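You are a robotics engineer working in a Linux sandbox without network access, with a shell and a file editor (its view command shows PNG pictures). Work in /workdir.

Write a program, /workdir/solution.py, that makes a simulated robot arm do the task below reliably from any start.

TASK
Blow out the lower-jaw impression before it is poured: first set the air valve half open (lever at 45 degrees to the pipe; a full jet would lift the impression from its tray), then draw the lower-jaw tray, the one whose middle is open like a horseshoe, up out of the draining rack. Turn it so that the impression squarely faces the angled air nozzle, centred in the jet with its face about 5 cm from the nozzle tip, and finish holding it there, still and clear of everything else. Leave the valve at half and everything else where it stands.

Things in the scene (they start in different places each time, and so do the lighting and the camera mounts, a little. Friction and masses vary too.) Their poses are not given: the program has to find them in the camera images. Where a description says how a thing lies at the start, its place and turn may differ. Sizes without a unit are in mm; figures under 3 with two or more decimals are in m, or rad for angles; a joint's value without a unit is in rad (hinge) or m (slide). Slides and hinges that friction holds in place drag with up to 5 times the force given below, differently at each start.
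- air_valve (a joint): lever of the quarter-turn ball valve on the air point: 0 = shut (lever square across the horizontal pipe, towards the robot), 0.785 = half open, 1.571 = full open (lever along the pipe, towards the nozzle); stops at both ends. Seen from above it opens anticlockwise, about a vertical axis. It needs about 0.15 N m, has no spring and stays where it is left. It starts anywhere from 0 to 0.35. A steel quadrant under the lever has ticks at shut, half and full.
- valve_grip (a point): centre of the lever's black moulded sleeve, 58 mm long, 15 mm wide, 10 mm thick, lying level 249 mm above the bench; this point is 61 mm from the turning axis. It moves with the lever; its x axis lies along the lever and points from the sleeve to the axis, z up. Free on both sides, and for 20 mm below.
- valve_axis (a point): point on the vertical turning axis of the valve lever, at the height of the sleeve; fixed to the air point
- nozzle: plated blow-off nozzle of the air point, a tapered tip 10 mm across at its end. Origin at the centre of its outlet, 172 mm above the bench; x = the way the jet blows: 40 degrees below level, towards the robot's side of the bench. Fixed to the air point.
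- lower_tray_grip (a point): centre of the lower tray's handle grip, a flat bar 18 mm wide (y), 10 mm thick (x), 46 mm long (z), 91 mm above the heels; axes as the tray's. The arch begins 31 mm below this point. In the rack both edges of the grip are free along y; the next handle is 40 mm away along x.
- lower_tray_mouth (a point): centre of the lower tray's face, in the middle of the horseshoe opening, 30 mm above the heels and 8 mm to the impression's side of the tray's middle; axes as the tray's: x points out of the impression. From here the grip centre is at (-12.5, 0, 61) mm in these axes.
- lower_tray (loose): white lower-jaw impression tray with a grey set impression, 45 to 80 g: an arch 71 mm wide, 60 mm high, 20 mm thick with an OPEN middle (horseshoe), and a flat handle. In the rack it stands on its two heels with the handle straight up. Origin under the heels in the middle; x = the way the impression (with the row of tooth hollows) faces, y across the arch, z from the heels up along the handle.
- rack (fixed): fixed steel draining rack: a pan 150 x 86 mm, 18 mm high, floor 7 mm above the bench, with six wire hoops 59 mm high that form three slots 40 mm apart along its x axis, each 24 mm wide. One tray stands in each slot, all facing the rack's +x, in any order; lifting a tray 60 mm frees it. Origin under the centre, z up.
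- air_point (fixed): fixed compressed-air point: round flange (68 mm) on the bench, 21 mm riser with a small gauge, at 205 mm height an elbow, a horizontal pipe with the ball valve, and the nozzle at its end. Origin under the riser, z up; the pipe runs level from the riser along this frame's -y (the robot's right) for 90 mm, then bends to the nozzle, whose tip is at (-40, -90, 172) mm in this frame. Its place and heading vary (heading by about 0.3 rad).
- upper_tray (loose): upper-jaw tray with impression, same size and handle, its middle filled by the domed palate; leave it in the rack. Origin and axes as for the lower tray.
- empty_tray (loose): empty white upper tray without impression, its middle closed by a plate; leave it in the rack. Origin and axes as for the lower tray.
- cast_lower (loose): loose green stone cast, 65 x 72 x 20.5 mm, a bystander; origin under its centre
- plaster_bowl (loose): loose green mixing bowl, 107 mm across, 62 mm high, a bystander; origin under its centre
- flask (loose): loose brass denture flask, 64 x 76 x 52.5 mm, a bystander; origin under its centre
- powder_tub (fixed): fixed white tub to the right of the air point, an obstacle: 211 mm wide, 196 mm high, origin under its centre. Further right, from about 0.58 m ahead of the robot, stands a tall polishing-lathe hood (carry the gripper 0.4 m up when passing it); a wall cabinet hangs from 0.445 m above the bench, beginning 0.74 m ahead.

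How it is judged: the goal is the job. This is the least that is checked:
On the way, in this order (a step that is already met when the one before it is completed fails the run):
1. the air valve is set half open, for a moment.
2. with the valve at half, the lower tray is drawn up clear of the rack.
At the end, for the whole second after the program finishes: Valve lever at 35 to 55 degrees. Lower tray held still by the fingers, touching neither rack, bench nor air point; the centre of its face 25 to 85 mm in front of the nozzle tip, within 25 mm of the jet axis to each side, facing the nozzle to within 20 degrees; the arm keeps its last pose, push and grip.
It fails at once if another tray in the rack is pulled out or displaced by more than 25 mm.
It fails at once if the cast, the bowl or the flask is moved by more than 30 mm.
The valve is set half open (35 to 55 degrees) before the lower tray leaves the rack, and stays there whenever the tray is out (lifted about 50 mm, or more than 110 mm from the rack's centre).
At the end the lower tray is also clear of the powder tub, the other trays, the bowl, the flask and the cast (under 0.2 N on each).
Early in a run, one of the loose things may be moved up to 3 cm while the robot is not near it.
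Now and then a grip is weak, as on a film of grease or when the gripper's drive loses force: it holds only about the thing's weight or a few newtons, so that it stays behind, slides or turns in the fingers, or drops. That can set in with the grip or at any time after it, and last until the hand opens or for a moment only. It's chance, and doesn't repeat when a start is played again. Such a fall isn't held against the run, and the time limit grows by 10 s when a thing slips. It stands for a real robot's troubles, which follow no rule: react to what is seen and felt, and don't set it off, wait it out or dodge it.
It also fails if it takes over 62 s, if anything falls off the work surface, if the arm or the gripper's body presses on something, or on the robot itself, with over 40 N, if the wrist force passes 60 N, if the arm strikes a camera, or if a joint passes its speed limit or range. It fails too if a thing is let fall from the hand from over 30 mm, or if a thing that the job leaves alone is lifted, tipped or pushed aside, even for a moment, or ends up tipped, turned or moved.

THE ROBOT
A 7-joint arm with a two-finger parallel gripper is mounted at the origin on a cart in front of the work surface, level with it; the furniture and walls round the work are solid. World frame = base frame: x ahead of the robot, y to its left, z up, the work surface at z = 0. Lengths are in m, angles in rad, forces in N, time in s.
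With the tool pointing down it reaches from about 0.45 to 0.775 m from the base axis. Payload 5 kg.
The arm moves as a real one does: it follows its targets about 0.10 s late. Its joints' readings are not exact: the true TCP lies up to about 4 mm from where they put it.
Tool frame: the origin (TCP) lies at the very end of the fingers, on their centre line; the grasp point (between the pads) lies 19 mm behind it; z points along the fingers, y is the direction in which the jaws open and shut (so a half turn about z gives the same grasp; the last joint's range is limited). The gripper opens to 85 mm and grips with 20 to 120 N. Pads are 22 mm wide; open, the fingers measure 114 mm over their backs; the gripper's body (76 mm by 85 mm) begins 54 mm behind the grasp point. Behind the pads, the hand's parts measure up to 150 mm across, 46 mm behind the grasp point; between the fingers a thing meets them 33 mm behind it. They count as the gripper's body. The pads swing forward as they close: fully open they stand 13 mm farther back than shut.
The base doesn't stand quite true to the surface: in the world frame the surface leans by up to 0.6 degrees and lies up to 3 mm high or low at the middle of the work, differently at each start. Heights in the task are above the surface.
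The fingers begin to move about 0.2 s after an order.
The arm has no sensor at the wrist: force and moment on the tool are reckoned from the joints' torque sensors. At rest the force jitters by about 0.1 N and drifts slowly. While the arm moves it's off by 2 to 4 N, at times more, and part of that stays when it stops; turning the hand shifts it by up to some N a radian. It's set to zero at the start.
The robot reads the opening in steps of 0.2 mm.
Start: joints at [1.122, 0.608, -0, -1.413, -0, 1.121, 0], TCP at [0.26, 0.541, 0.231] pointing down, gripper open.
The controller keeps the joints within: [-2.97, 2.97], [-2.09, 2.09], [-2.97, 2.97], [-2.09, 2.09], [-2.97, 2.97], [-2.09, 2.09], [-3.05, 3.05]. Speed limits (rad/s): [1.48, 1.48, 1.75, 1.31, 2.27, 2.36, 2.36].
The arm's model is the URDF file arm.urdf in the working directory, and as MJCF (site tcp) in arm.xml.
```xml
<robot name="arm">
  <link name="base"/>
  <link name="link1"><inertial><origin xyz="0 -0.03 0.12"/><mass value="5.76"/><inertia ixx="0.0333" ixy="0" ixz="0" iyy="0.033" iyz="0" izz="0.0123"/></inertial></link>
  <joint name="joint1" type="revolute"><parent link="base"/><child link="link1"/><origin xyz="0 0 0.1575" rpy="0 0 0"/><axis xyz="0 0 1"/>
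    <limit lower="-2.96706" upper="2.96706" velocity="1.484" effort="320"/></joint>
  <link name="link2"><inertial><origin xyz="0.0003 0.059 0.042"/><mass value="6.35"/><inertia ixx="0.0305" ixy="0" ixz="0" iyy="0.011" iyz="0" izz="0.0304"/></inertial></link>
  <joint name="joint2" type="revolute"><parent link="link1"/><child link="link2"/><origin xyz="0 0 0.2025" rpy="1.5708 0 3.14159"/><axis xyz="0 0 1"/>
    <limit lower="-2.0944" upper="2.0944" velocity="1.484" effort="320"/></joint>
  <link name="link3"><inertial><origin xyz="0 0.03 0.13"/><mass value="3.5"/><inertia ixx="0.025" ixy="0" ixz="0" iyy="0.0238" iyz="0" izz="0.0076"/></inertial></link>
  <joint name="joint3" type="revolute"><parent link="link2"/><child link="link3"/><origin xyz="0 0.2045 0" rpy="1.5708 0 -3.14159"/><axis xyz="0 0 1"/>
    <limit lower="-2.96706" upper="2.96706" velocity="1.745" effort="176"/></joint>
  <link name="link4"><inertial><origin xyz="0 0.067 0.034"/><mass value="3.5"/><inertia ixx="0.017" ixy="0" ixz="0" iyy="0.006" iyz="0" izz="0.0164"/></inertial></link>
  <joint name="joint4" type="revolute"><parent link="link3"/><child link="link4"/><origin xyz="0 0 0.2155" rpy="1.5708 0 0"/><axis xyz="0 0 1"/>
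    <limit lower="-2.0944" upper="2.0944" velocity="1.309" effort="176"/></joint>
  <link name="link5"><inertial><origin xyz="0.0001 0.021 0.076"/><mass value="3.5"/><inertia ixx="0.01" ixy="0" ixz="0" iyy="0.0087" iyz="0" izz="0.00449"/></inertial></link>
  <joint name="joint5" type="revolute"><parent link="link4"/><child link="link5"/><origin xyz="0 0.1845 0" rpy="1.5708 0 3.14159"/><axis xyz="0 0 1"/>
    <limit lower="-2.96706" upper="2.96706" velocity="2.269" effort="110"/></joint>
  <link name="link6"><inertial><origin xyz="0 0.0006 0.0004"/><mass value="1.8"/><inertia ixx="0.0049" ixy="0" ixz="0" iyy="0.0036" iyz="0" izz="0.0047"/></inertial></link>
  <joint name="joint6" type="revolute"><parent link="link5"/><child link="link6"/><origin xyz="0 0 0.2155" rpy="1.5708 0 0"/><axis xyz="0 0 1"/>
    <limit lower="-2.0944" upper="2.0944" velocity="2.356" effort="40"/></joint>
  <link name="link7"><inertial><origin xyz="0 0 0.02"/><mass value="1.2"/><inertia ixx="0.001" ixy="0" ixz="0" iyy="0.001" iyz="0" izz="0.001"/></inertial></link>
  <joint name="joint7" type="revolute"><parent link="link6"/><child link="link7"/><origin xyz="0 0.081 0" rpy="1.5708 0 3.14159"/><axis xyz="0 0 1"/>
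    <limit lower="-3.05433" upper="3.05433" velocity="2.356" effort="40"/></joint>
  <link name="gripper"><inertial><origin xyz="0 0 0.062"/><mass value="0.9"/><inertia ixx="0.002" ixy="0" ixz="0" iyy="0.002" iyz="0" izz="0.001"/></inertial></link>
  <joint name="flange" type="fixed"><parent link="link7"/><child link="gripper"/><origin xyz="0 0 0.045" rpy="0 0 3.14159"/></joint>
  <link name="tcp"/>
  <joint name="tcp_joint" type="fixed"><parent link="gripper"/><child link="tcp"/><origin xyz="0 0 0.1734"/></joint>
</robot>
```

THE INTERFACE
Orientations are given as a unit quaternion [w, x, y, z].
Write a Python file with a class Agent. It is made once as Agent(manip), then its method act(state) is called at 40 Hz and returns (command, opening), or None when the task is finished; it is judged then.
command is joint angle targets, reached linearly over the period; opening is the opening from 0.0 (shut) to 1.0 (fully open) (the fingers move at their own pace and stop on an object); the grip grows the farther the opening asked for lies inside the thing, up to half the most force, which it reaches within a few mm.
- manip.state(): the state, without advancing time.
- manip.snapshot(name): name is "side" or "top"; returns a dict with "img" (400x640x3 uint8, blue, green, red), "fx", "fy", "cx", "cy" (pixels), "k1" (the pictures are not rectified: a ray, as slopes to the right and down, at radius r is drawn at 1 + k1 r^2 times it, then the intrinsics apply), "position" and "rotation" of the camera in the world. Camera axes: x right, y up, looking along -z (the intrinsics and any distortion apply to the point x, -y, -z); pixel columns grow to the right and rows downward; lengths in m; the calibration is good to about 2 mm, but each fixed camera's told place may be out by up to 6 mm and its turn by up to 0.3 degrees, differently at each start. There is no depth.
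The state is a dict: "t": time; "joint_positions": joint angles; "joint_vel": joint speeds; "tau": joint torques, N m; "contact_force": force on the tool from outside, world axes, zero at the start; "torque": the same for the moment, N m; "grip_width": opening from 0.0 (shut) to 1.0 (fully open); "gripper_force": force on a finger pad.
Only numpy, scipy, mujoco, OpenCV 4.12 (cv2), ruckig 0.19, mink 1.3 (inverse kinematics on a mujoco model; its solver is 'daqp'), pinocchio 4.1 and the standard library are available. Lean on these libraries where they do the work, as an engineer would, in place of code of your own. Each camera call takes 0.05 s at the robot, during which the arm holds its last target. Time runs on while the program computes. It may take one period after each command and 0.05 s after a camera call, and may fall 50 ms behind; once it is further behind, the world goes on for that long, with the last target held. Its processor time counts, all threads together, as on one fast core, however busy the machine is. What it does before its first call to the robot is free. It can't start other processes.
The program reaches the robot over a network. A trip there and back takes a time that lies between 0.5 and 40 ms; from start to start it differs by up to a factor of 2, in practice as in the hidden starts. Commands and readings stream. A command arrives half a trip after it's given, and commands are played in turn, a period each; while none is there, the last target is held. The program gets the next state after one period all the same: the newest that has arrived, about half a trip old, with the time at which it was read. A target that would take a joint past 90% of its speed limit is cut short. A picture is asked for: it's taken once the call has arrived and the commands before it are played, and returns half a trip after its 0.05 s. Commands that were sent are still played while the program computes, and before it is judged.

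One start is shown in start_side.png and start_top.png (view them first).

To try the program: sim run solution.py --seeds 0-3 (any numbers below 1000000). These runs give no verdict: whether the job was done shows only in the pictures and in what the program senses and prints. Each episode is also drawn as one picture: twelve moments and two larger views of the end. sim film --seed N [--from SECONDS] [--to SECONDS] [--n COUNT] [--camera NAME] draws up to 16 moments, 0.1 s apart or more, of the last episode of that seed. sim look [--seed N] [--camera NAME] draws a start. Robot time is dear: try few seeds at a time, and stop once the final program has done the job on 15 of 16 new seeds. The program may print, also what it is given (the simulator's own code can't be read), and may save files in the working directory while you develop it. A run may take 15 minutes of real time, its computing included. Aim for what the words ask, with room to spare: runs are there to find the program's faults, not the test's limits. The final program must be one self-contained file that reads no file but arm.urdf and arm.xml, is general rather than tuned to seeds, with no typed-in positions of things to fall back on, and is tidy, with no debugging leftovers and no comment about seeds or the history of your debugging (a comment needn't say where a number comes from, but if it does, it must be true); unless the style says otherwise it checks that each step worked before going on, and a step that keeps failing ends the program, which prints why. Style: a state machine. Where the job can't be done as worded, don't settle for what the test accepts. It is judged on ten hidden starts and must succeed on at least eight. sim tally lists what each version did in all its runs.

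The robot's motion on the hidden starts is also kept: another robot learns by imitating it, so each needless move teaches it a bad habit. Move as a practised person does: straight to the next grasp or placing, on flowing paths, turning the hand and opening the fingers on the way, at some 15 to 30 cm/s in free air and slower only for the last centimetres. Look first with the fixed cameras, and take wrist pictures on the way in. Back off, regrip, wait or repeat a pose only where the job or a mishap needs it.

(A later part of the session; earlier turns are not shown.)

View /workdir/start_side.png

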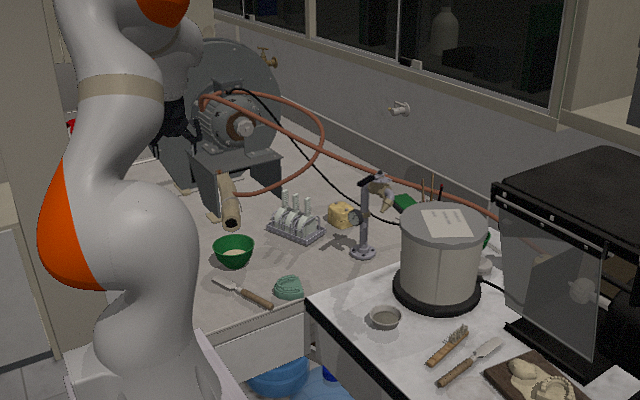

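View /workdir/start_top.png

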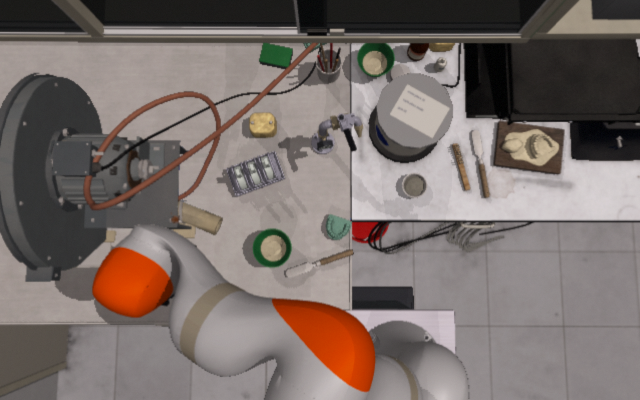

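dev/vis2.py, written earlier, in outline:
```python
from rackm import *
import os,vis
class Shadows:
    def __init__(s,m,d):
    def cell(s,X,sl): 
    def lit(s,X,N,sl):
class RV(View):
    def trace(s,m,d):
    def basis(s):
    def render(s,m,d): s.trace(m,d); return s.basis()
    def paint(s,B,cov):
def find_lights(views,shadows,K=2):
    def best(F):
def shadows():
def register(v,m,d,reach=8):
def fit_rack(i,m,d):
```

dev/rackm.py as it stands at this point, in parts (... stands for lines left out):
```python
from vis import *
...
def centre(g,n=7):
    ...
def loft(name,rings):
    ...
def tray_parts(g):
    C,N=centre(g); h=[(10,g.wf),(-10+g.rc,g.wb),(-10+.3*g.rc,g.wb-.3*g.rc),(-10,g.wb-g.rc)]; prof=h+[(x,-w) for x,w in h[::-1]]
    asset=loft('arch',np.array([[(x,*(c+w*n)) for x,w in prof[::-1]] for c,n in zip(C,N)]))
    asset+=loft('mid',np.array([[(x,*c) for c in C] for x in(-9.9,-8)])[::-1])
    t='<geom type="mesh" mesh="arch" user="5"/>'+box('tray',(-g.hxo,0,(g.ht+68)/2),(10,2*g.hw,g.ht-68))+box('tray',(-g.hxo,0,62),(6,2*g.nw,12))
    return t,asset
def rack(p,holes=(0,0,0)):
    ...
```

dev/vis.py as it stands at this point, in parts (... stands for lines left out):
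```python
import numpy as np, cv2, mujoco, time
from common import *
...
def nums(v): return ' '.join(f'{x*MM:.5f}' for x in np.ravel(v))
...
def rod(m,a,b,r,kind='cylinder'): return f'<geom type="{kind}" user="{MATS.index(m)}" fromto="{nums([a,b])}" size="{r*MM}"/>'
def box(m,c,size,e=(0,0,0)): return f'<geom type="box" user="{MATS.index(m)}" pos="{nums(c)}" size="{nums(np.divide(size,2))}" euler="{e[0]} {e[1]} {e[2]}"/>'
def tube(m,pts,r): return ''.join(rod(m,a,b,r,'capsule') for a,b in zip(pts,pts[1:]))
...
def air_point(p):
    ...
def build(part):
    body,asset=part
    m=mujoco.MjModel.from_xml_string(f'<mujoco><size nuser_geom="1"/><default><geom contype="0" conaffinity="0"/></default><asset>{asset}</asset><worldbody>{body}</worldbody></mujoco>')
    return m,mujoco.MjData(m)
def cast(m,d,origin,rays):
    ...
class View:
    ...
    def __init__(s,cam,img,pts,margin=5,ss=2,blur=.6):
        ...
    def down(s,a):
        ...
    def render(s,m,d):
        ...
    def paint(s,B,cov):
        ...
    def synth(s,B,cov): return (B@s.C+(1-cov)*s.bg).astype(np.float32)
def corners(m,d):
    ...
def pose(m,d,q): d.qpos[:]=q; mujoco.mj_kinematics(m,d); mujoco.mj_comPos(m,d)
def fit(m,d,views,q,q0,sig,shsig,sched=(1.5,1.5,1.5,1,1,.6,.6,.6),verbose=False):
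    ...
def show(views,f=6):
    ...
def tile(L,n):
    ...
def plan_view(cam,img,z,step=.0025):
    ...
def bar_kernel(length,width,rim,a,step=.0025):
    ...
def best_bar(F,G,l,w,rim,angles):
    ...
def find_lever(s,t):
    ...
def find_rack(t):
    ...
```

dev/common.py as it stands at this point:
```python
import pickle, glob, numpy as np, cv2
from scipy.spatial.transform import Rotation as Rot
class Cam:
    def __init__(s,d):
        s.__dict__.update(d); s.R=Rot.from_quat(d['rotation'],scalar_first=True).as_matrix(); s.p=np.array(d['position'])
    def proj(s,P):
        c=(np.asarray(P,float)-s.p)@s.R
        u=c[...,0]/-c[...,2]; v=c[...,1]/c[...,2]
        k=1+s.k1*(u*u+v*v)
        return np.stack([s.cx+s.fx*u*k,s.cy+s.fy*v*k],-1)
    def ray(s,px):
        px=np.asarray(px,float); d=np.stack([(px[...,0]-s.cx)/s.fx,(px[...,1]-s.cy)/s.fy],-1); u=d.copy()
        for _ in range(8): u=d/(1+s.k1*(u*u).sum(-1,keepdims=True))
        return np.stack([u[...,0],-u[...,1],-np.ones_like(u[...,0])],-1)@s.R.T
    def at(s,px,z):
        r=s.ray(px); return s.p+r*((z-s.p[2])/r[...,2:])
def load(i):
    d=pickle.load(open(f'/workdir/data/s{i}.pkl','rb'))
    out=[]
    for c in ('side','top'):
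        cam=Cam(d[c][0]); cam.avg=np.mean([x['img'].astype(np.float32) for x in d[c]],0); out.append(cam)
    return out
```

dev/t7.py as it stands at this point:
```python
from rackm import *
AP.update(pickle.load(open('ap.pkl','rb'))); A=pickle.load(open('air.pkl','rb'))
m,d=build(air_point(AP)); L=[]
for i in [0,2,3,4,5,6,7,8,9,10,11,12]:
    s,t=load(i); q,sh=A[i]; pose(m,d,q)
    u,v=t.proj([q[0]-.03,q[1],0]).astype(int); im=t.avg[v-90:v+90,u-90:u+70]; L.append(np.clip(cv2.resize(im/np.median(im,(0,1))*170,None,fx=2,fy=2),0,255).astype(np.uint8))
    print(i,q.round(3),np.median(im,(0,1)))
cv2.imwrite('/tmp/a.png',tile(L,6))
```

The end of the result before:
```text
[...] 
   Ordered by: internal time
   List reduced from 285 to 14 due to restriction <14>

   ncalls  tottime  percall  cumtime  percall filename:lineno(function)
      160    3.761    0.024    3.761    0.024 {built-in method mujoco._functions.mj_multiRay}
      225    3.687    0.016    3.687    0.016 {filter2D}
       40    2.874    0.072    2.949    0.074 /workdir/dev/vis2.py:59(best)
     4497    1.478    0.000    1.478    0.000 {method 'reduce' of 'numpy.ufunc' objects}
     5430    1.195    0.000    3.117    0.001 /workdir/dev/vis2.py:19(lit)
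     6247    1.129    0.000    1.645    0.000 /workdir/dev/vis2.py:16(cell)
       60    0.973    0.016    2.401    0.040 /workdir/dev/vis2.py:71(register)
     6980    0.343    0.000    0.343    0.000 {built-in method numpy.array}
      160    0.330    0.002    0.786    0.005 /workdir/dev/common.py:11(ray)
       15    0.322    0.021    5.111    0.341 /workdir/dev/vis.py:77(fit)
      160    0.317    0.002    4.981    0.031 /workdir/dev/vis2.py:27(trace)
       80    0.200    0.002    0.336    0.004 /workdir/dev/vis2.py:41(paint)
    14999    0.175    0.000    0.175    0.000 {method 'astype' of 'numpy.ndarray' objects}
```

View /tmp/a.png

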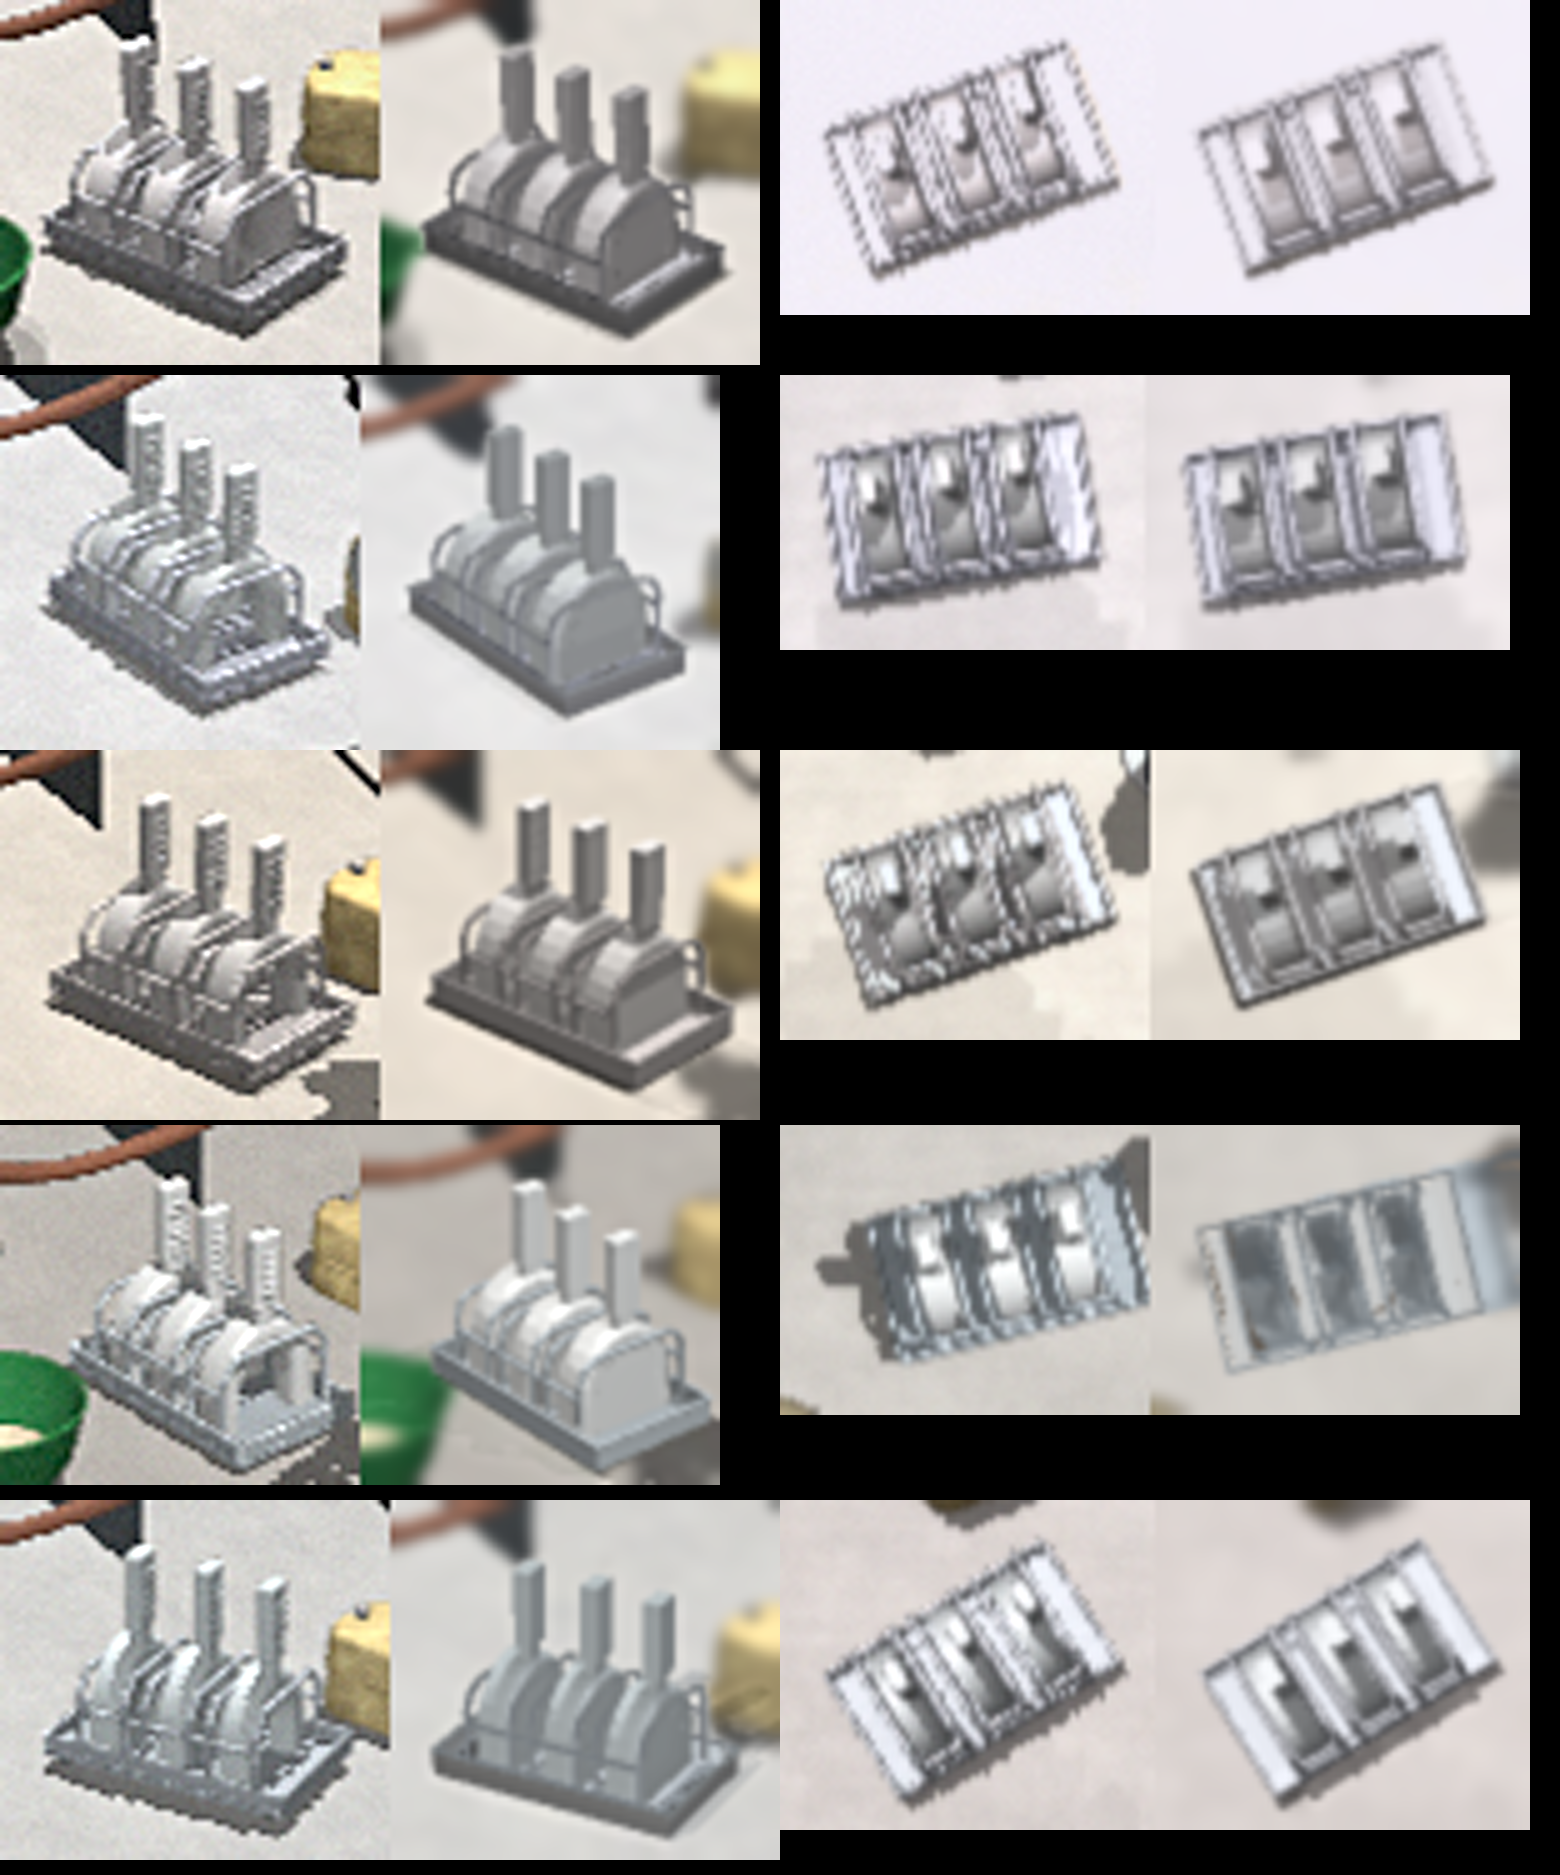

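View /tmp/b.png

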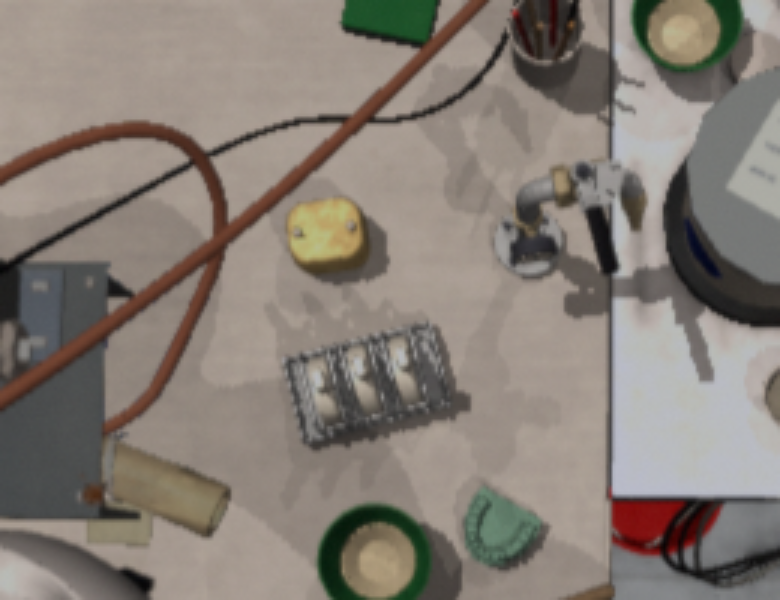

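```bash
cd /workdir/dev; export OMP_NUM_THREADS=1; cat > t12.py <<'E'
from vis2 import *
np.set_printoptions(precision=2,suppress=True,linewidth=200)
A=pickle.load(open('rack2.pkl','rb')); m,d=build(rack(RP)); out=[[],[]]
for i in [0,2,4,5,6,8,9,10,13,14,19,22,37,40,45,47,49,54,57,59,66,71,75,79,82]:
    q,sh,L=A[i]; pose(m,d,q)
    for ci,c in enumerate(load(i)):
        v=RV(c,c.avg,corners(m,d),7); v.shadows=shadows(); v.lights=L; v.shift=sh[ci]; v.paint(*v.render(m,d))
        C=v.C; st,tr,wi,gr=C[0:5],C[5:10],C[10:15],C[15:]
        nv=.6 if ci==0 else .2; up=.48 if ci==0 else .97
        f=lambda X:(X[0]+nv*X[1],X[0]+up*X[1]+X[2]+.97*X[3]+.97*X[4],X[0]+up*X[1]+X[2])
        T=f(tr); r=np.array([*f(st),*T,*f(wi),gr[0],gr[0]+.97*gr[1]+.97*gr[2]]); out[ci].append(r/T[0])
        if ci==0: print(i,r[:,1].round(),'head',(tr[1,1]/T[0][1]).round(2))
for o in out: print(np.median(o,0)); print(np.std(o,0)[:,1])
E
python t12.py
```

```text
0 [ 78. 184.  63. 103. 196. 107.  77. 175.  93.  81. 156.] head -0.12
2 [ 87. 251.  73. 119. 237. 118.  89. 191.  90.  89. 193.] head 0.09
4 [ 77. 146.  96.  91. 195.  99.  66. 152. 141.  54. 169.] head 0.23
5 [ 63. 174.  97.  88. 232. 157.  50. 182.  74.  91. 186.] head 0.35
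6 [ 74. 140. 109.  93. 186. 124.  73. 169. 109.  93. 152.] head 0.48
8 [ 92. 173. 105. 106. 205. 131.  86. 189. 127.  85. 174.] head 0.4
9 [ 90. 178. 148. 104. 219. 135.  87. 194. 117. 110. 190.] head 0.42
10 [ 93. 131. 108. 114. 172. 143.  90. 132.  85. 102. 136.] head 0.15
13 [ 83. 234.  86. 112. 227. 139.  84. 173.  63.  26. 175.] head -0.22
14 [ 71. 123.  79.  98. 189.  80.  70. 141. 112.  60. 138.] head 0.37
19 [ 70. 132.  99.  95. 187. 101.  63. 139.  61.  47. 132.] head 0.09
22 [ 81. 209.  94. 103. 193. 117.  77. 163.  89.  81. 157.] head 0.31
37 [ 83. 155.  90. 113. 214. 141.  75. 153. 104. 108. 170.] head 0.52
40 [ 77. 153.  83. 108. 236. 131.  78. 195. 113.  65. 178.] head 0.01
45 [ 78. 176.  71. 104. 201.  94.  80. 193.  78.  84. 179.] head 0.61
47 [ 91. 165. 128. 112. 221. 138.  84. 198. 162.  60. 175.] head 0.05
49 [ 83. 192. 106. 101. 217. 116.  83. 203. 157.  15. 222.] head 0.2
54 [ 79. 120. 106. 110. 204. 108.  74. 164.  92.  66. 158.] head 0.63
57 [ 81. 168.  89. 117. 227. 130.  76. 175.  99. 101. 170.] head 0.24
59 [ 81. 176.  86. 118. 224. 138.  82. 159.  97. 108. 176.] head 0.24
66 [ 72. 225. 100.  89. 242. 104.  67. 208. 101.  74. 202.] head 0.32
71 [ 93. 162. 154. 105. 180. 118.  92. 149. 109.  74. 148.] head 0.34
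75 [ 85. 155. 116. 113. 213. 106.  86. 170.  78.  85. 165.] head 0.54
79 [ 72. 119.  85. 105. 168.  96.  70. 114.  40.  67. 124.] head 0.12
82 [ 82. 147. 136. 102. 186. 128.  78. 176. 144.  91. 158.] head 0.5
[[0.8  0.75 0.75]
 [1.58 1.5  1.49]
 [1.01 0.96 0.93]
 [1.   1.   1.  ]
 [1.96 1.93 1.93]
 [1.18 1.15 1.15]
 [0.78 0.75 0.74]
 [1.7  1.6  1.61]
 [0.95 0.9  0.89]
 [0.77 0.78 0.8 ]
 [1.54 1.54 1.59]]
[0.06 0.34 0.23 0.   0.26 0.19 0.07 0.28 0.3  0.22 0.27]
[[0.87 0.86 0.82]
 [2.43 2.27 2.17]
 [1.36 1.24 1.18]
 [1.   1.   1.  ]
 [2.63 2.53 2.51]
 [1.59 1.48 1.48]
 [0.74 0.7  0.68]
 [2.38 2.15 2.19]
 [1.39 1.26 1.23]
 [1.24 1.2  1.23]
 [2.2  2.23 2.19]]
[0.3  0.84 0.42 0.   1.07 0.44 0.16 0.95 1.01 0.42 0.93]
```

```bash
cd /workdir; cat > dev/part_vision.py <<'E'
"""Set the air valve half open, draw the lower-jaw tray from the rack and hold it in the jet.

Things are located by ray casting simple models of them and fitting the result to the two fixed
cameras' pictures. Long computations are generators, so that they can run in slices while the arm
moves. The robot's behaviour is the state machine in Agent.
"""
import itertools
import time
from collections import namedtuple

import cv2
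import mink
import mujoco
import numpy as np
from scipy.ndimage import convolve1d
from scipy.optimize import nnls
from scipy.spatial.transform import Rotation

cv2.setNumThreads(1)

MM = 1e-3
PERIOD = 0.025
UP = np.array([0.0, 0.0, 1.0])


def turn(axis, angle):
    return Rotation.from_euler(axis, angle).as_matrix()


def unit(v):
    return v / np.linalg.norm(v, axis=-1, keepdims=True)


# ---------------------------------------------------------------- shapes (in mm)

JET = -np.array([np.cos(np.radians(40)), 0, np.sin(np.radians(40))])  # in the air point's frame
NOZZLE_TIP = np.array([-40, -90, 172])
VALVE_AXIS = np.array([0, -47.5, 249])
SLOTS = (-40, 0, 40)
RACK_FLOOR = 7
TRAY_GRIP = np.array([-4.5, 0, 91])
TRAY_MOUTH = np.array([8, 0, 30])

# Blue, green and red reflectance, relative to a tray's white.
ALBEDO = {'white': (1, 1, 1), 'steel': (.8, .75, .75), 'wire': (.79, .75, .74),
          'impression': (.8, .78, .68), 'brass': (.45, .65, .72), 'grey': (.4, .38, .36),
          'black': (.12, .12, .12), 'bench': (.78, .79, .81)}
MATERIAL = {name: index for index, name in enumerate(ALBEDO)}


def metres(values):
    return ' '.join(f'{v * MM:.5f}' for v in np.ravel(values))


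def geom(material, kind, attributes):
    return f'<geom type="{kind}" user="{MATERIAL[material]}" {attributes}/>'


def box(material, centre, size, yaw=0):
    return geom(material, 'box',
                f'pos="{metres(centre)}" size="{metres(np.divide(size, 2))}" euler="0 0 {yaw}"')


def rod(material, start, end, radius, kind='cylinder'):
    return geom(material, kind, f'fromto="{metres([start, end])}" size="{metres(radius)}"')


def bar(material, start, end, width, thickness):
    size = metres([width / 2, thickness / 2])
    return geom(material, 'box', f'fromto="{metres([start, end])}" size="{size}"')


def tube(material, points, radius):
    return ''.join(rod(material, a, b, radius, 'capsule') for a, b in zip(points, points[1:]))


def body(parts, joints='', position=(0, 0, 0), rotation=np.eye(3)):
    """Joints are letters: x, y, z slide along that axis, X, Y, Z turn about it."""
    axes = {'x': '1 0 0', 'y': '0 1 0', 'z': '0 0 1'}
    moves = ''.join(f'<joint type="{"slide" if j.islower() else "hinge"}" axis="{axes[j.lower()]}"/>'
                    for j in joints)
    xy = ' '.join(map(str, rotation.T[:2].ravel()))
    return f'<body pos="{metres(position)}" xyaxes="{xy}">{moves}{parts}</body>'


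def loft(name, rings):
    """A closed mesh through a sequence of equally long rings of points."""
    count, k = np.shape(rings)[:2]
    faces = []
    for i, j in itertools.product(range(count - 1), range(k)):
        a, b = i * k + j, i * k + (j + 1) % k
        faces += [a, b + k, b, a, a + k, b + k]
    last = (count - 1) * k
    for j in range(1, k - 1):
        faces += [0, j, j + 1, last, last + j + 1, last + j]
    return (f'<mesh name="{name}" inertia="shell" vertex="{metres(rings)}" '
            f'face="{" ".join(map(str, faces))}"/>')


TP = dict(a0=27.1, a1=25.7, z0=22.5, zt=51.8, wf=8.3, wb=8.2, rc=4, wi=8.2, ri=4, pd=.1, ud=4.5, sw=3, sz=42, hw=8.4, ht=113.5,
          hx=14, hy=37.3, hz=57.6, cr=13, wr=1.8, rz=36.8, ry=37.8, pz=17.3, px=73.8, py=41.6, pb=2, rr=1.4)


def tray_meshes():
    g = type('P', (), TP)
    t = np.linspace(0, np.pi, 13)
    line = np.vstack([(g.a0, 0), np.c_[g.a1 * np.cos(t), g.z0 + (g.zt - g.z0) * np.sin(t)], (-g.a0, 0)])
    outward = np.vstack([(1, 0), unit(np.c_[(g.zt - g.z0) * np.cos(t), g.a1 * np.sin(t)]), (-1, 0)])
    profile = [(10, -g.wf), (g.ri - 10, -g.wi), (.3 * g.ri - 10, .3 * g.ri - g.wi), (-10, g.ri - g.wi),
               (-10, g.wb - g.rc), (.3 * g.rc - 10, g.wb - .3 * g.rc), (g.rc - 10, g.wb), (10, g.wf)]
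    arch = [[(x, *(c + w * n)) for x, w in profile] for c, n in zip(line, outward)]
    return (loft('arch', arch)
            + ''.join(loft(name, [[(x, *c) for c in line] for x in (back + 2, back)])
                      for name, back in (('plate', g.pd - 10), ('palate', g.ud - 10))))


def tray_shape(kind):
    """From behind, the empty tray is flat and the upper one is hollow, with a strip of impression."""
    g = type('P', (), TP)
    middle = {'lower': '',
              'empty': geom('white', 'mesh', 'mesh="plate"'),
              'upper': geom('white', 'mesh', 'mesh="palate"') + box('impression', (g.ud - 10, 0, g.sz / 2), (.4, 2 * g.sw, g.sz))}
    return (geom('white', 'mesh', 'mesh="arch"') + middle[kind]
            + box('white', (-4.5, 0, (g.ht + 68) / 2), (10, 2 * g.hw, g.ht - 68)) + box('white', (-4.5, 0, 63), (6, 12, 12)))


def rack_shape(kinds):
    """Joints: the rack's x, y and heading, then each tray's play in its slot."""
    g = type('P', (), TP)
    parts = box('steel', (0, 0, (g.pb + 7) / 2), (2 * g.px, 2 * g.py, 7 - g.pb))
    half = [(g.hy, 7), (g.hy, g.hz - g.cr), (g.hy - .293 * g.cr, g.hz - .293 * g.cr), (g.hy - g.cr, g.hz)]
    hoop = half + [(-y, z) for y, z in half[::-1]]
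    for s in (1, -1):
        parts += box('steel', (s * (g.px - .5), 0, (g.pz + g.pb) / 2), (1, 2 * g.py, g.pz - g.pb))
        parts += box('steel', (0, s * (g.py - .5), (g.pz + g.pb) / 2), (2 * g.px, 1, g.pz - g.pb))
        parts += tube('wire', [(s * g.px, -s * g.py, g.pz), (s * g.px, s * g.py, g.pz), (-s * g.px, s * g.py, g.pz)], g.rr)
        parts += rod('wire', (-54, s * g.ry, g.rz), (54, s * g.ry, g.rz), g.wr)
        parts += ''.join(tube('wire', [(x + s * g.hx, y, z) for y, z in hoop], g.wr) for x in SLOTS)
    parts += ''.join(body(tray_shape(kind), 'xy', (x, 0, RACK_FLOOR)) for kind, x in zip(kinds, SLOTS))
    return body(parts, 'xyZ')


def air_point_shape():
    """Joints: x, y, heading and the lever's angle."""
    y = VALVE_AXIS[1]
    parts = rod('steel', (0, 0, 0), (0, 0, 8), 34) + rod('steel', (0, 0, 0), (0, 0, 20), 17)
    parts += ''.join(rod('grey', (a, b, 0), (a, b, 11), 4) for a in (-18, 18) for b in (-18, 18))
    parts += tube('steel', [(0, 0, 10), (0, 0, 185), (0, -6.5, 198.5), (0, -20, 205)], 10.5)
    parts += tube('steel', [(0, -70, 205), (0, -78.5, 205), (-5, -87, 201.5), NOZZLE_TIP - 36 * JET], 9.2)
    parts += rod('brass', (0, 0, 113), (0, 0, 125), 13.6) + rod('brass', (0, 0, 119), (-25, 0, 119), 5)
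    parts += rod('grey', (-24.5, 0, 119), (-40.5, 0, 119), 20.3) + rod('steel', (-30, 0, 119), (-41, 0, 119), 17.3)
    for start, end, radius in ((-23.5, -35.5, 17.4), (-35.5, -58.5, 15), (-58.5, -70.5, 17.4)):
        parts += rod('brass', (0, start, 205), (0, end, 205), radius)
    for start, end, radius in ((0, 12, 6), (12, 23.5, 8.5), (23.5, 35, 11.3)):
        parts += rod('brass', NOZZLE_TIP - start * JET, NOZZLE_TIP - end * JET, radius)
    parts += rod('brass', (0, y, 205), (0, y, 239), 8)
    for degrees in (0, 30, 60, 90):
        parts += box('steel', turn('z', np.radians(degrees)) @ (-17, 0, 236) + (0, y, 0), (34, 18, 2), degrees)
    lever = box('black', (-61, 0, 0), (58, 15, 5)) + box('black', (-61, 0, 0), (56, 10, 10))
    lever += box('steel', (-16, 0, -7), (34, 13, 3)) + rod('steel', (0, 0, -8.5), (0, 0, -5.5), 10)
    lever += rod('grey', (0, 0, -7), (0, 0, 2), 5.5)
    return body(parts + body(lever, 'Z', VALVE_AXIS), 'xyZ')


HP = dict(bx=37.5, by=37.5, bz=92, pw=26, py=28, pz=73, lw=36, lt=9, cw=22, ct=8, dw=20, dt=12, fw=27, ft=12, ky=32)


def hand_shape(opening):
    """The gripper in the tool frame, with its finger linkage at the given opening."""
    g = type('P', (), HP)
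    w = opening / 2
    swing = np.arcsin((w - 5.7) / 57.5)
    hinge = np.array([w + 7.5, 57.5 * np.cos(swing) - 101.7])
    crank = swing + 1.0
    knuckle = (30.6, -107.7) + g.ky * np.array([np.sin(crank), np.cos(crank)])
    elbow = hinge + (18, -6.5)
    parts = geom('black', 'cylinder', f'fromto="{metres([0, 0, -170, 0, 0, -g.bz - 18])}" size="{metres(g.bx)}"')
    parts += box('black', (0, 0, -g.bz - 12), (2 * g.pw + 8, 2 * g.by, 24)) + box('black', (0, 0, -g.pz - 12), (2 * g.pw - 12, 2 * g.py, 24))
    for s in (1, -1):
        def at(point):
            return 0, s * point[0], point[1]
        parts += box('grey', at((w + 3.5, hinge[1] + 26)), (22, 7, 37.5))
        parts += box('black', at((w + 10, hinge[1] + 20)), (14.5, 7, 38))
        parts += bar('black', at((13.2, -101.7)), at(hinge), g.lw, g.lt) + rod('black', np.add(at(hinge), (17, 0, 0)), np.add(at(hinge), (-17, 0, 0)), 6)
        parts += bar('black', at(hinge), at(elbow + (4, -1.5)), g.fw, g.ft)
        parts += bar('black', at(elbow), at(knuckle), g.cw, g.ct)
        parts += bar('black', at((30.6, -107.7)), at(knuckle), g.dw, g.dt)
    return parts


# ---------------------------------------------------------------- rendering and fitting

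class Picture:
    """The mean of some snapshots from one camera, with the calibration that came with them."""

    def __init__(self, shots):
        shot = shots[0]
        self.image = np.mean([s['img'] for s in shots], axis=0, dtype=np.float32)
        self.focal = np.array([shot['fx'], shot['fy']])
        self.centre = np.array([shot['cx'], shot['cy']])
        self.k1 = shot['k1']
        self.position = np.array(shot['position'])
        self.axes = Rotation.from_quat(shot['rotation'], scalar_first=True).as_matrix() * (1, -1, -1)

    def project(self, points):
        local = (points - self.position) @ self.axes
        slope = local[..., :2] / local[..., 2:]
        return self.centre + self.focal * slope * (1 + self.k1 * (slope ** 2).sum(-1, keepdims=True))

    def rays(self, pixels):
        slope = drawn = (pixels - self.centre) / self.focal
        for _ in range(3):
            slope = drawn / (1 + self.k1 * (slope ** 2).sum(-1, keepdims=True))
        return unit(np.c_[slope, np.ones(len(slope))] @ self.axes.T)

    def pixels_per_metre(self, point):
        """3 x 2: how the point's image moves as the point does."""
        return (self.project(point + MM * np.eye(3)) - self.project(point)) / MM


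class Model:
    def __init__(self, bodies, q=0):
        self.m = mujoco.MjModel.from_xml_string(
            '<mujoco><size nuser_geom="1"/><default><geom contype="0" conaffinity="0"/></default>'
            f'<asset>{tray_meshes() if "mesh" in bodies else ""}</asset>'
            f'<worldbody>{bodies}</worldbody></mujoco>')
        self.d = mujoco.MjData(self.m)
        self.moved_by = np.zeros((self.m.nbody, self.m.njnt), bool)
        for b in range(1, self.m.nbody):
            self.moved_by[b] = self.moved_by[self.m.body_parentid[b]] | (self.m.jnt_bodyid == b)
        self.q = q

    @property
    def q(self):
        return self.d.qpos.copy()

    @q.setter
    def q(self, value):
        self.d.qpos[:] = value
        mujoco.mj_kinematics(self.m, self.d)
        mujoco.mj_comPos(self.m, self.d)

    def corners(self):
        bounds = self.m.geom_aabb[:, None]
        local = bounds[..., :3] + bounds[..., 3:] * list(itertools.product((-1, 1), repeat=3))
        turned = local @ self.d.geom_xmat.reshape(-1, 3, 3).transpose(0, 2, 1)
        return (self.d.geom_xpos[:, None] + turned).reshape(-1, 3)

    def cast(self, origin, rays):
        n = len(rays)
        geoms, distance, normals = np.empty(n, np.int32), np.empty(n), np.empty(3 * n)
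        mujoco.mj_multiRay(self.m, self.d, origin, rays.ravel(), None, True, -1, geoms, distance, normals, n, 10)
        return geoms, distance, normals.reshape(n, 3)

    def velocities(self, points, geoms):
        """Points x joints x 3: how points on the given geoms move with each joint."""
        slides = (self.m.jnt_type == mujoco.mjtJoint.mjJNT_SLIDE)[:, None]
        motion = np.where(slides, self.d.xaxis, np.cross(self.d.xaxis, points[:, None] - self.d.xanchor))
        return motion * self.moved_by[self.m.geom_bodyid[geoms]][..., None]


class Shadows:
    """Shadow maps of a model, in its own frame. A light is given by its slopes (x/z, y/z)."""
    CELL, SIZE = 2 * MM, 200
    SLOPES = [s for s in itertools.product(np.arange(-10, 11) / 8, repeat=2) if np.hypot(*s) < 1.3]

    def __init__(self, model):
        points = []
        for direction in [(0, 0.01, 1), *itertools.product((-1, 1), (-.7, .7), (.7,))]:
            eye = 2 * unit(np.array(direction))
            across = np.linalg.svd(eye[None])[2][1:]
            rays = unit(0.05 * UP - eye + np.mgrid[-.1:.1:.0012, -.1:.1:.0012].reshape(2, -1).T @ across)
            geoms, distance, _ = model.cast(eye, rays)
            points.append((eye + rays * distance[:, None])[geoms >= 0])
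        points = np.vstack(points)
        self.points = points[np.argsort(points[:, 2])].T.astype(np.float32)
        self.maps = {}
        for slope in self.SLOPES:
            self.heights(slope)

    def cells(self, points, slope):
        i, j = (((points[k] - float(slope[k]) * points[2]) / self.CELL + (self.SIZE + 1) / 2)
                .astype(np.int32).clip(0, self.SIZE - 1) for k in (0, 1))
        return i * self.SIZE + j

    def heights(self, slope):
        if slope not in self.maps:
            self.maps[slope] = np.full(self.SIZE ** 2, -1, np.float32)
            self.maps[slope][self.cells(self.points, slope)] = self.points[2]
        return self.maps[slope]

    def light(self, points, normals, slope):
        """How much of that light falls on surface points (3 x n, already lifted off the surface)."""
        facing = np.maximum(unit(np.float32([*slope, 1])) @ normals, 0)
        return facing * (self.heights(slope)[self.cells(points, slope)] < points[2] + self.CELL)


class View:
    """A window of a picture, and a model's likeness in it.

    shift is how far the picture lies, in pixels, from where the told calibration puts it.
    """

    def __init__(self, picture, points, shift=(0, 0), margin=5, samples=2):
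        self.picture, self.samples, self.shift = picture, samples, np.array(shift, float)
        outline = picture.project(points) + self.shift
        size = picture.image.shape[1::-1]
        self.low = np.clip(outline.min(0) - margin, 10, np.subtract(size, 20)).astype(int)
        self.high = np.clip(outline.max(0) + margin + 1, self.low + 8, np.subtract(size, 10)).astype(int)
        self.size = self.high - self.low
        self.image = self.crop()
        grid = np.mgrid[:self.size[1] * samples, :self.size[0] * samples][::-1].reshape(2, -1).T
        self.rays = picture.rays(self.low + (grid + .5) / samples - .5)
        near = picture.rays((self.low + self.high) / 2 + np.array([[0, 0], [1, 0], [0, 1]]))
        self.ray_step = near[1:] - near[0]
        self.shadows, self.lights = None, []

    def crop(self, border=0):
        (u0, v0), (u1, v1) = self.low - border, self.high + border
        return self.picture.image[v0:v1, u0:u1]

    def develop(self, values):
        """Turn values per ray into values per pixel, with the camera's blur and sharpening."""
        values = values.astype(np.float32).reshape(*self.size[::-1] * self.samples, -1)
        n = self.samples
        values = sum(values[i::n, j::n] for i in range(n) for j in range(n)) / n ** 2
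        shape = values.shape
        values = cv2.GaussianBlur(values, (5, 5), PSF[0])
        if self.picture.k1 < -.05:
            values += PSF[1] * (values - cv2.GaussianBlur(values, (7, 7), PSF[2]))
        return values.reshape(shape)

    def trace(self, model):
        """Find what each ray meets; those that miss the model end on the bench."""
        eye, rays = self.picture.position, self.rays - self.shift @ self.ray_step
        parts = []
        for chunk in np.array_split(rays, len(rays) // 4000 + 1):
            parts.append(model.cast(eye, chunk))
            yield
        self.geoms, distance, self.normals = map(np.concatenate, zip(*parts))
        hit = self.geoms >= 0
        self.depth = np.where(hit, distance, -eye[2] / rays[:, 2])
        self.normals[~hit] = UP
        self.points = eye + rays * self.depth[:, None]
        self.material = np.where(hit, model.m.geom_user[self.geoms, 0], MATERIAL['bench']).astype(int)
        self.cover = self.develop(hit)[..., 0]
        if self.shadows:
            axes = model.d.xmat[1].reshape(3, 3).T
            self.own_normals = (axes @ self.normals.T).astype(np.float32)
            self.own_points = (axes @ (self.points + 2 * MM * self.normals - model.d.xpos[1]).T).astype(np.float32)
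        yield

    def layers(self, materials):
        """Rows x columns x materials x lights: each material's image under each light."""
        lights = [np.ones(len(self.rays)), -self.normals @ self.rays[len(self.rays) // 2],
                  np.maximum(self.normals[:, 2], 0)]
        lights += [self.shadows.light(self.own_points, self.own_normals, s) for s in self.lights]
        lights = np.stack(lights, 1).astype(np.float32)
        return np.stack([self.develop(lights * (self.material == k)[:, None]) for k in materials], 2)

    def near(self, pixels=2):
        return cv2.dilate((self.cover > .2).astype(np.uint8), np.ones((2 * pixels + 1,) * 2, np.uint8)) > 0

    def paint(self):
        """Fit the lights' colours to the picture, and return the model's image under them."""
        self.materials = np.union1d(self.material, MATERIAL['bench'])
        layers = self.layers(self.materials)
        use = self.near(4) if self.shadows else self.cover > .3
        albedo = np.array(list(ALBEDO.values()))[self.materials]
        clear = cv2.erode((np.abs(self.cover) < .03).astype(np.float32), np.ones((3, 3), np.uint8))

        def surroundings(image):
            blurs = [cv2.GaussianBlur(np.dstack([image * clear[..., None], clear]), (0, 0), s) for s in (1.2, 4)]
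            mixed = blurs[0] + .01 * blurs[1]
            return mixed[..., :3] / (mixed[..., 3:] + 1e-6) * (1 - self.cover[..., None])

        if not self.shadows:
            layers[:, :, -1] = 0
            self.background = surroundings(self.image)
        seen = (self.image if self.shadows else self.image - self.background)[use]
        flat = layers[use].reshape(len(seen), -1)
        weight = np.ones(len(seen), np.float32)
        shared = np.kron(albedo.T[..., None], np.eye(layers.shape[3]))
        for _ in range(2):
            normal, right = (flat.T * weight) @ flat, (flat.T * weight) @ seen
            common = []
            for channel, mix in enumerate(shared):
                root = np.linalg.cholesky(mix.T @ normal @ mix + 1e-3 * np.eye(mix.shape[1]))
                common.append(mix @ nnls(root.T, np.linalg.solve(root, mix.T @ right[:, channel]))[0])
            common = np.transpose(common)
            self.colours = common + np.linalg.solve(normal + RIDGE * np.eye(len(normal)), right - normal @ common)
            weight = 1 / (1 + ((seen - flat @ self.colours) ** 2).mean(1) / 15 ** 2)
        image = (layers.reshape(*self.cover.shape, -1) @ self.colours).astype(np.float32)
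        if self.shadows:
            self.background = surroundings(self.image - image)
        self.likeness = image + self.background
        return self.likeness

    def flow(self, model, use):
        """Pixels x joints x 2: how the nearest surface round each used pixel moves in the image."""
        depth = np.where(self.geoms >= 0, self.depth, 9).reshape(self.size[::-1] * self.samples)
        around = np.arange(-self.samples, 2 * self.samples)
        rows, columns = (np.clip(index[:, None] * self.samples + around, 0, limit - 1)
                         for index, limit in zip(np.nonzero(use), depth.shape))
        index = (rows[:, :, None] * depth.shape[1] + columns[:, None]).reshape(len(rows), -1)
        index = index[np.arange(len(index)), depth.ravel()[index].argmin(1)]
        scale = self.picture.pixels_per_metre(np.median(self.points[index], axis=0))
        return model.velocities(self.points[index], self.geoms[index]) @ scale

    def register(self, model, reach):
        """Slide the model to the whole-pixel shift that explains most of the picture; return that share."""
        yield from self.trace(model)
        use = self.near()
        albedo = np.array(list(ALBEDO.values()))[self.material, 1] * (self.geoms >= 0)
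        parts = self.develop(np.c_[albedo, albedo * np.maximum(self.normals[:, 2], 0), self.geoms < 0])
        parts = parts[use] - parts[use].mean(0)
        windows = np.lib.stride_tricks.sliding_window_view(self.crop(reach).mean(2), use.shape)[..., use]
        windows = windows - windows.mean(-1, keepdims=True)
        gains = np.maximum(windows @ np.linalg.pinv(parts).T, (0, 0, -np.inf))
        residual = np.einsum('uvi,ij,uvj->uv', gains, parts.T @ parts, gains) - 2 * (gains * (windows @ parts)).sum(-1)
        share = -residual / ((windows ** 2).sum(-1) + 1)
        self.shift += np.subtract(np.unravel_index(share.argmax(), share.shape)[::-1], reach)
        return share.max()


PSF = [.6, .6, 1.2]
RIDGE = 10.


def fit(model, views, expected, spread, blurs, shifts=None, shift_spread=1.5):
    """Move the model's joints and the views' shifts until the likenesses match the pictures.

    Each entry of blurs is one Gauss-Newton step. Returns the share of contrast that is explained.
    """
    n = len(model.q)
    prior = np.r_[expected, np.zeros(2 * len(views)) if shifts is None else np.ravel(shifts)]
    stiffness = np.r_[spread, [shift_spread] * (2 * len(views))] ** -2.0
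    for blur in blurs:
        state = np.r_[model.q, np.ravel([view.shift for view in views])]
        normal, right = np.diag(stiffness), stiffness * (prior - state)
        for k, view in enumerate(views):
            yield from view.trace(model)
            likeness = view.paint()
            yield
            use = view.cover > .05
            smooth = cv2.GaussianBlur(likeness, (0, 0), blur)
            error = cv2.GaussianBlur(view.image - likeness, (0, 0), blur)[use]
            gradient = np.stack([cv2.Sobel(smooth, -1, 1 - a, a, ksize=1, scale=.5)[use] for a in (0, 1)], -1)
            flow = np.zeros((len(error), len(state), 2))
            flow[:, :n] = view.flow(model, use)
            flow[:, n + 2 * k:n + 2 * k + 2] = np.eye(2)
            weight = (1 + (error ** 2).mean(1) / 15 ** 2) ** -.25 / 20
            jacobian = (-gradient @ flow.transpose(0, 2, 1) * weight[:, None, None]).reshape(-1, len(state))
            normal += jacobian.T @ jacobian
            right += jacobian.T @ (error * weight[:, None]).ravel()
            yield
        state += 1.4 * np.linalg.solve(normal, right)
        model.q = state[:n]
        for view, shift in zip(views, state[n:].reshape(-1, 2)):
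            view.shift = shift
    return min(explained(view) for view in views)


def explained(view):
    use = view.near(1)
    seen = view.image[use]
    return 1 - np.abs(seen - view.likeness[use]).mean() / np.abs(seen - np.median(seen, axis=0)).mean()


# ---------------------------------------------------------------- finding things

def find_bars(picture, feature, height, size, rim, step, headings, count):
    """The best places in reach of the arm for a level rectangle that is richer in feature than its rim."""
    x, y = np.mgrid[.35:.75:step, -.1:.65:step]
    places = np.dstack([x, y, np.full_like(x, height)])
    plan = cv2.remap(feature, picture.project(places).astype(np.float32), None, cv2.INTER_LINEAR)
    half = int((np.hypot(*size) / 2 + rim) / step) + 1
    offsets = np.mgrid[-half:half + 1, -half:half + 1].transpose(1, 2, 0) * step
    scores = []
    for heading in headings:
        outside = (np.abs(offsets @ turn('z', heading)[:2, :2]) - np.divide(size, 2)).max(-1)
        inner = np.clip(.5 - outside / step, 0, 1)
        outer = np.clip(.5 - (outside - rim) / step, 0, 1) - inner
        scores.append(cv2.filter2D(plan, -1, inner / inner.sum() - outer / outer.sum()))
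        yield
    best, best_heading = np.max(scores, axis=0), np.argmax(scores, axis=0)
    found = []
    for _ in range(count):
        at = np.unravel_index(best.argmax(), best.shape)
        found.append((places[at], headings[best_heading[at]]))
        best[np.linalg.norm(places - places[at], axis=2) < size[0] / 2] = -np.inf
    return found


def best_start(model, pictures, starts, shifts, reaches):
    """Put the model at whichever start matches the pictures best; return the views' shifts for it."""
    results = []
    for q in starts:
        model.q = q
        views = [View(p, model.corners(), s, margin=3, samples=1) for p, s in zip(pictures, shifts)]
        score = 0
        for view, reach in zip(views, reaches):
            score += yield from view.register(model, reach)
        results.append((score, q, [view.shift for view in views]))
    global SCORES
    SCORES = [r[0] for r in results]
    _, model.q, shifts = max(results, key=lambda result: result[0])
    return shifts


def find_air_point(side, top):
    """Returns the fitted model, the side and top views' shifts, and how well it fits."""
    darkness = -np.log(top.image.max(2) + 15)
    sleeves = yield from find_bars(top, darkness, VALVE_AXIS[2] * MM, (.058, .015), .008, .003,
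                                   np.radians(np.arange(-35, 90, 8)), 3)
    starts = []
    for (place, heading), lever in itertools.product(sleeves, (.08, .27)):
        origin = place + turn('z', heading) @ (.061, 0, 0) - turn('z', heading - lever) @ VALVE_AXIS * MM
        starts.append((*origin[:2], heading - lever, lever))
    model = Model(air_point_shape())
    shifts = yield from best_start(model, (side, top), starts, np.zeros((2, 2)), (8, 2))
    views = [View(p, model.corners(), s) for p, s in zip((side, top), shifts)]
    quality = yield from fit(model, views, model.q, (.05, .05, .5, .5), (1.5, 1.2, 1, .7, .6, .5))
    return model, views, quality


def find_lights(views, shadows):
    """The two light directions whose shadows best explain the shading of upturned surfaces."""
    points, normals, shade, groups = [], [], [], []
    for k, view in enumerate(views):
        rows, columns = view.cover.shape
        centres = np.arange(len(view.rays)).reshape(rows, view.samples, columns, view.samples)[:, 0, :, 0]
        blocks = view.material.reshape(rows, view.samples, columns, view.samples)
        plain = blocks.min((1, 3)) == blocks.max((1, 3))
        use = plain & view.near(10) & (view.normals[centres, 2] > .6) & (view.material[centres] != MATERIAL['wire'])
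        index, level = centres[use], np.log(view.image[use].mean(1) + 1)
        for material in np.unique(view.material[index]):
            same = view.material[index] == material
            level[same] = np.clip(level[same] - np.percentile(level[same], 80), -.8, .15)
        points.append(view.own_points[:, index])
        normals.append(view.own_normals[:, index])
        shade.append(level)
        groups.append(view.material[index] + k * len(MATERIAL))
    points, normals, shade, groups = map(np.hstack, (points, normals, shade, groups))
    known = np.c_[groups[:, None] == np.unique(groups), normals[2]].astype(np.float32)

    def images(slopes):
        rows = []
        for slope in slopes:
            rows.append(shadows.light(points, normals, slope))
            yield
        return np.array(rows)

    def best(candidates):
        basis = np.linalg.qr(known)[0]
        length = np.einsum('ij,ij->i', candidates, candidates) - ((candidates @ basis) ** 2).sum(1)
        return np.argmax(candidates @ (shade - basis @ (shade @ basis)) / np.sqrt(length.clip(0) + 1))

    coarse = yield from images(shadows.SLOPES)
    lights = []
    for _ in range(2):
        x, y = shadows.SLOPES[best(coarse)]
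        slopes = [(x + i / 24, y + j / 24) for i in (-1, 0, 1) for j in (-1, 0, 1)]
        fine = yield from images(slopes)
        choice = best(fine)
        lights.append(slopes[choice])
        known = np.c_[known, fine[choice]]
    return lights


RACK_SPREAD = (.05, .05, .5) + (.2 * MM, .6 * MM) * 3


def find_rack(side, top, shifts, shadows):
    """Returns the fitted model (with all trays closed), its side and top views, and how well it fits."""
    level = np.log(top.image.mean(2) + 10)
    edges = np.hypot(cv2.Sobel(level, -1, 1, 0, ksize=1), cv2.Sobel(level, -1, 0, 1, ksize=1))
    texture = cv2.GaussianBlur(np.clip(edges, .04, .14), (0, 0), 1)
    pans = yield from find_bars(top, texture, .018, (.155, .091), .015, .005, np.radians(np.arange(0, 180, 5)), 4)
    starts = [(*place[:2], heading + half, *[0] * 6) for place, heading in pans for half in (0, np.pi)]
    model = Model(rack_shape(['empty'] * 3))
    found = yield from best_start(model, (side, top), starts, shifts, (5, 5))
    # Both cameras' shifts are known already, so what the search added to them is the rack's own offset.
    start = model.q
    scale = np.hstack([p.pixels_per_metre(np.r_[start[:2], 0])[:2] for p in (side, top)])
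    start[:2] += np.linalg.lstsq(scale.T, np.ravel(found) - np.ravel(shifts))[0]
    model.q = start
    views = [View(p, model.corners(), s, margin=7) for p, s in zip((side, top), shifts)]
    for view in views:
        view.shadows = shadows
        yield from view.trace(model)
    for spread, blurs, slack in ((RACK_SPREAD[:3] + (1e-5,) * 6, (1.5, 1, .8), .05), (RACK_SPREAD, (.8, .6, .5, .5), .3)):
        lights = yield from find_lights(views, shadows)
        for view in views:
            view.lights = lights
        quality = yield from fit(model, views, start, spread, blurs, shifts, slack)
    return model, views, quality
E
cat > dev/h.py <<'E'
import sys,os,pickle,time,glob
os.environ['OMP_NUM_THREADS']='1'; os.environ['OPENBLAS_NUM_THREADS']='1'
import numpy as np, cv2
sys.path.insert(0,'/workdir/dev')
import part_vision as S
from vis import tile
from multiprocessing import Pool
np.set_printoptions(precision=3,suppress=True,linewidth=220)
if os.path.exists('/workdir/dev/tp.pkl'): S.TP.update(pickle.load(open('/workdir/dev/tp.pkl','rb')))
def run(g,T=None):
    try:
        while True:
            t=time.process_time(); next(g)
            if T is not None: T.append(time.process_time()-t)
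    except StopIteration as e: return e.value
def pics(i):
    d=pickle.load(open(f'/workdir/data/s{i}.pkl','rb')); return S.Picture(d['side']),S.Picture(d['top'])
def show(views,f=5):
    return [np.clip(cv2.resize(np.hstack([v.image,v.likeness]).astype(np.float32)*250/np.percentile(v.image,99),None,fx=f,fy=f,interpolation=cv2.INTER_CUBIC),0,255).astype(np.uint8) for v in views]
_sh=[]
def shadows():
    if not _sh: _sh.append(S.Shadows(S.Model(S.rack_shape(['empty']*3))))
    return _sh[0]
E
cat > dev/u1.py <<'E'
from h import *
def go(i):
    s,t=pics(i); T=[];U=[]
    a,av,aq=run(S.find_air_point(s,t),T); sa=np.sort(S.SCORES)[::-1][[0,2]]
    r,rv,rq=run(S.find_rack(s,t,[v.shift for v in av],shadows()),U); sr=np.sort(S.SCORES)[::-1][:3]
    txt=f'{i} air {a.q} {aq:.2f} {sa.round(2)} {sum(T):.2f}s | rack {r.q[:3]} {(r.q[3:]*1e3).round(1)} {rq:.2f} {sr.round(2)} {(np.ravel([v.shift for v in rv])-np.ravel([v.shift for v in av])).round(1)} {sum(U):.2f}s {max(U):.3f}'
    return txt,dict(air=a.q,ash=[v.shift for v in av],rack=r.q,rsh=[v.shift for v in rv],lights=rv[0].lights),show(rv)
shadows(); N=int(sys.argv[1])
R=Pool(4).map(go,range(N),1); print('\n'.join(r[0] for r in R)); pickle.dump([r[1] for r in R],open('fits.pkl','wb'))
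cv2.imwrite('/tmp/a.png',tile(sum((R[int(i)][2] for i in sys.argv[2:] or [0]),[]),2))
E
cd dev; time python u1.py 85 24 28 31 65 73
```

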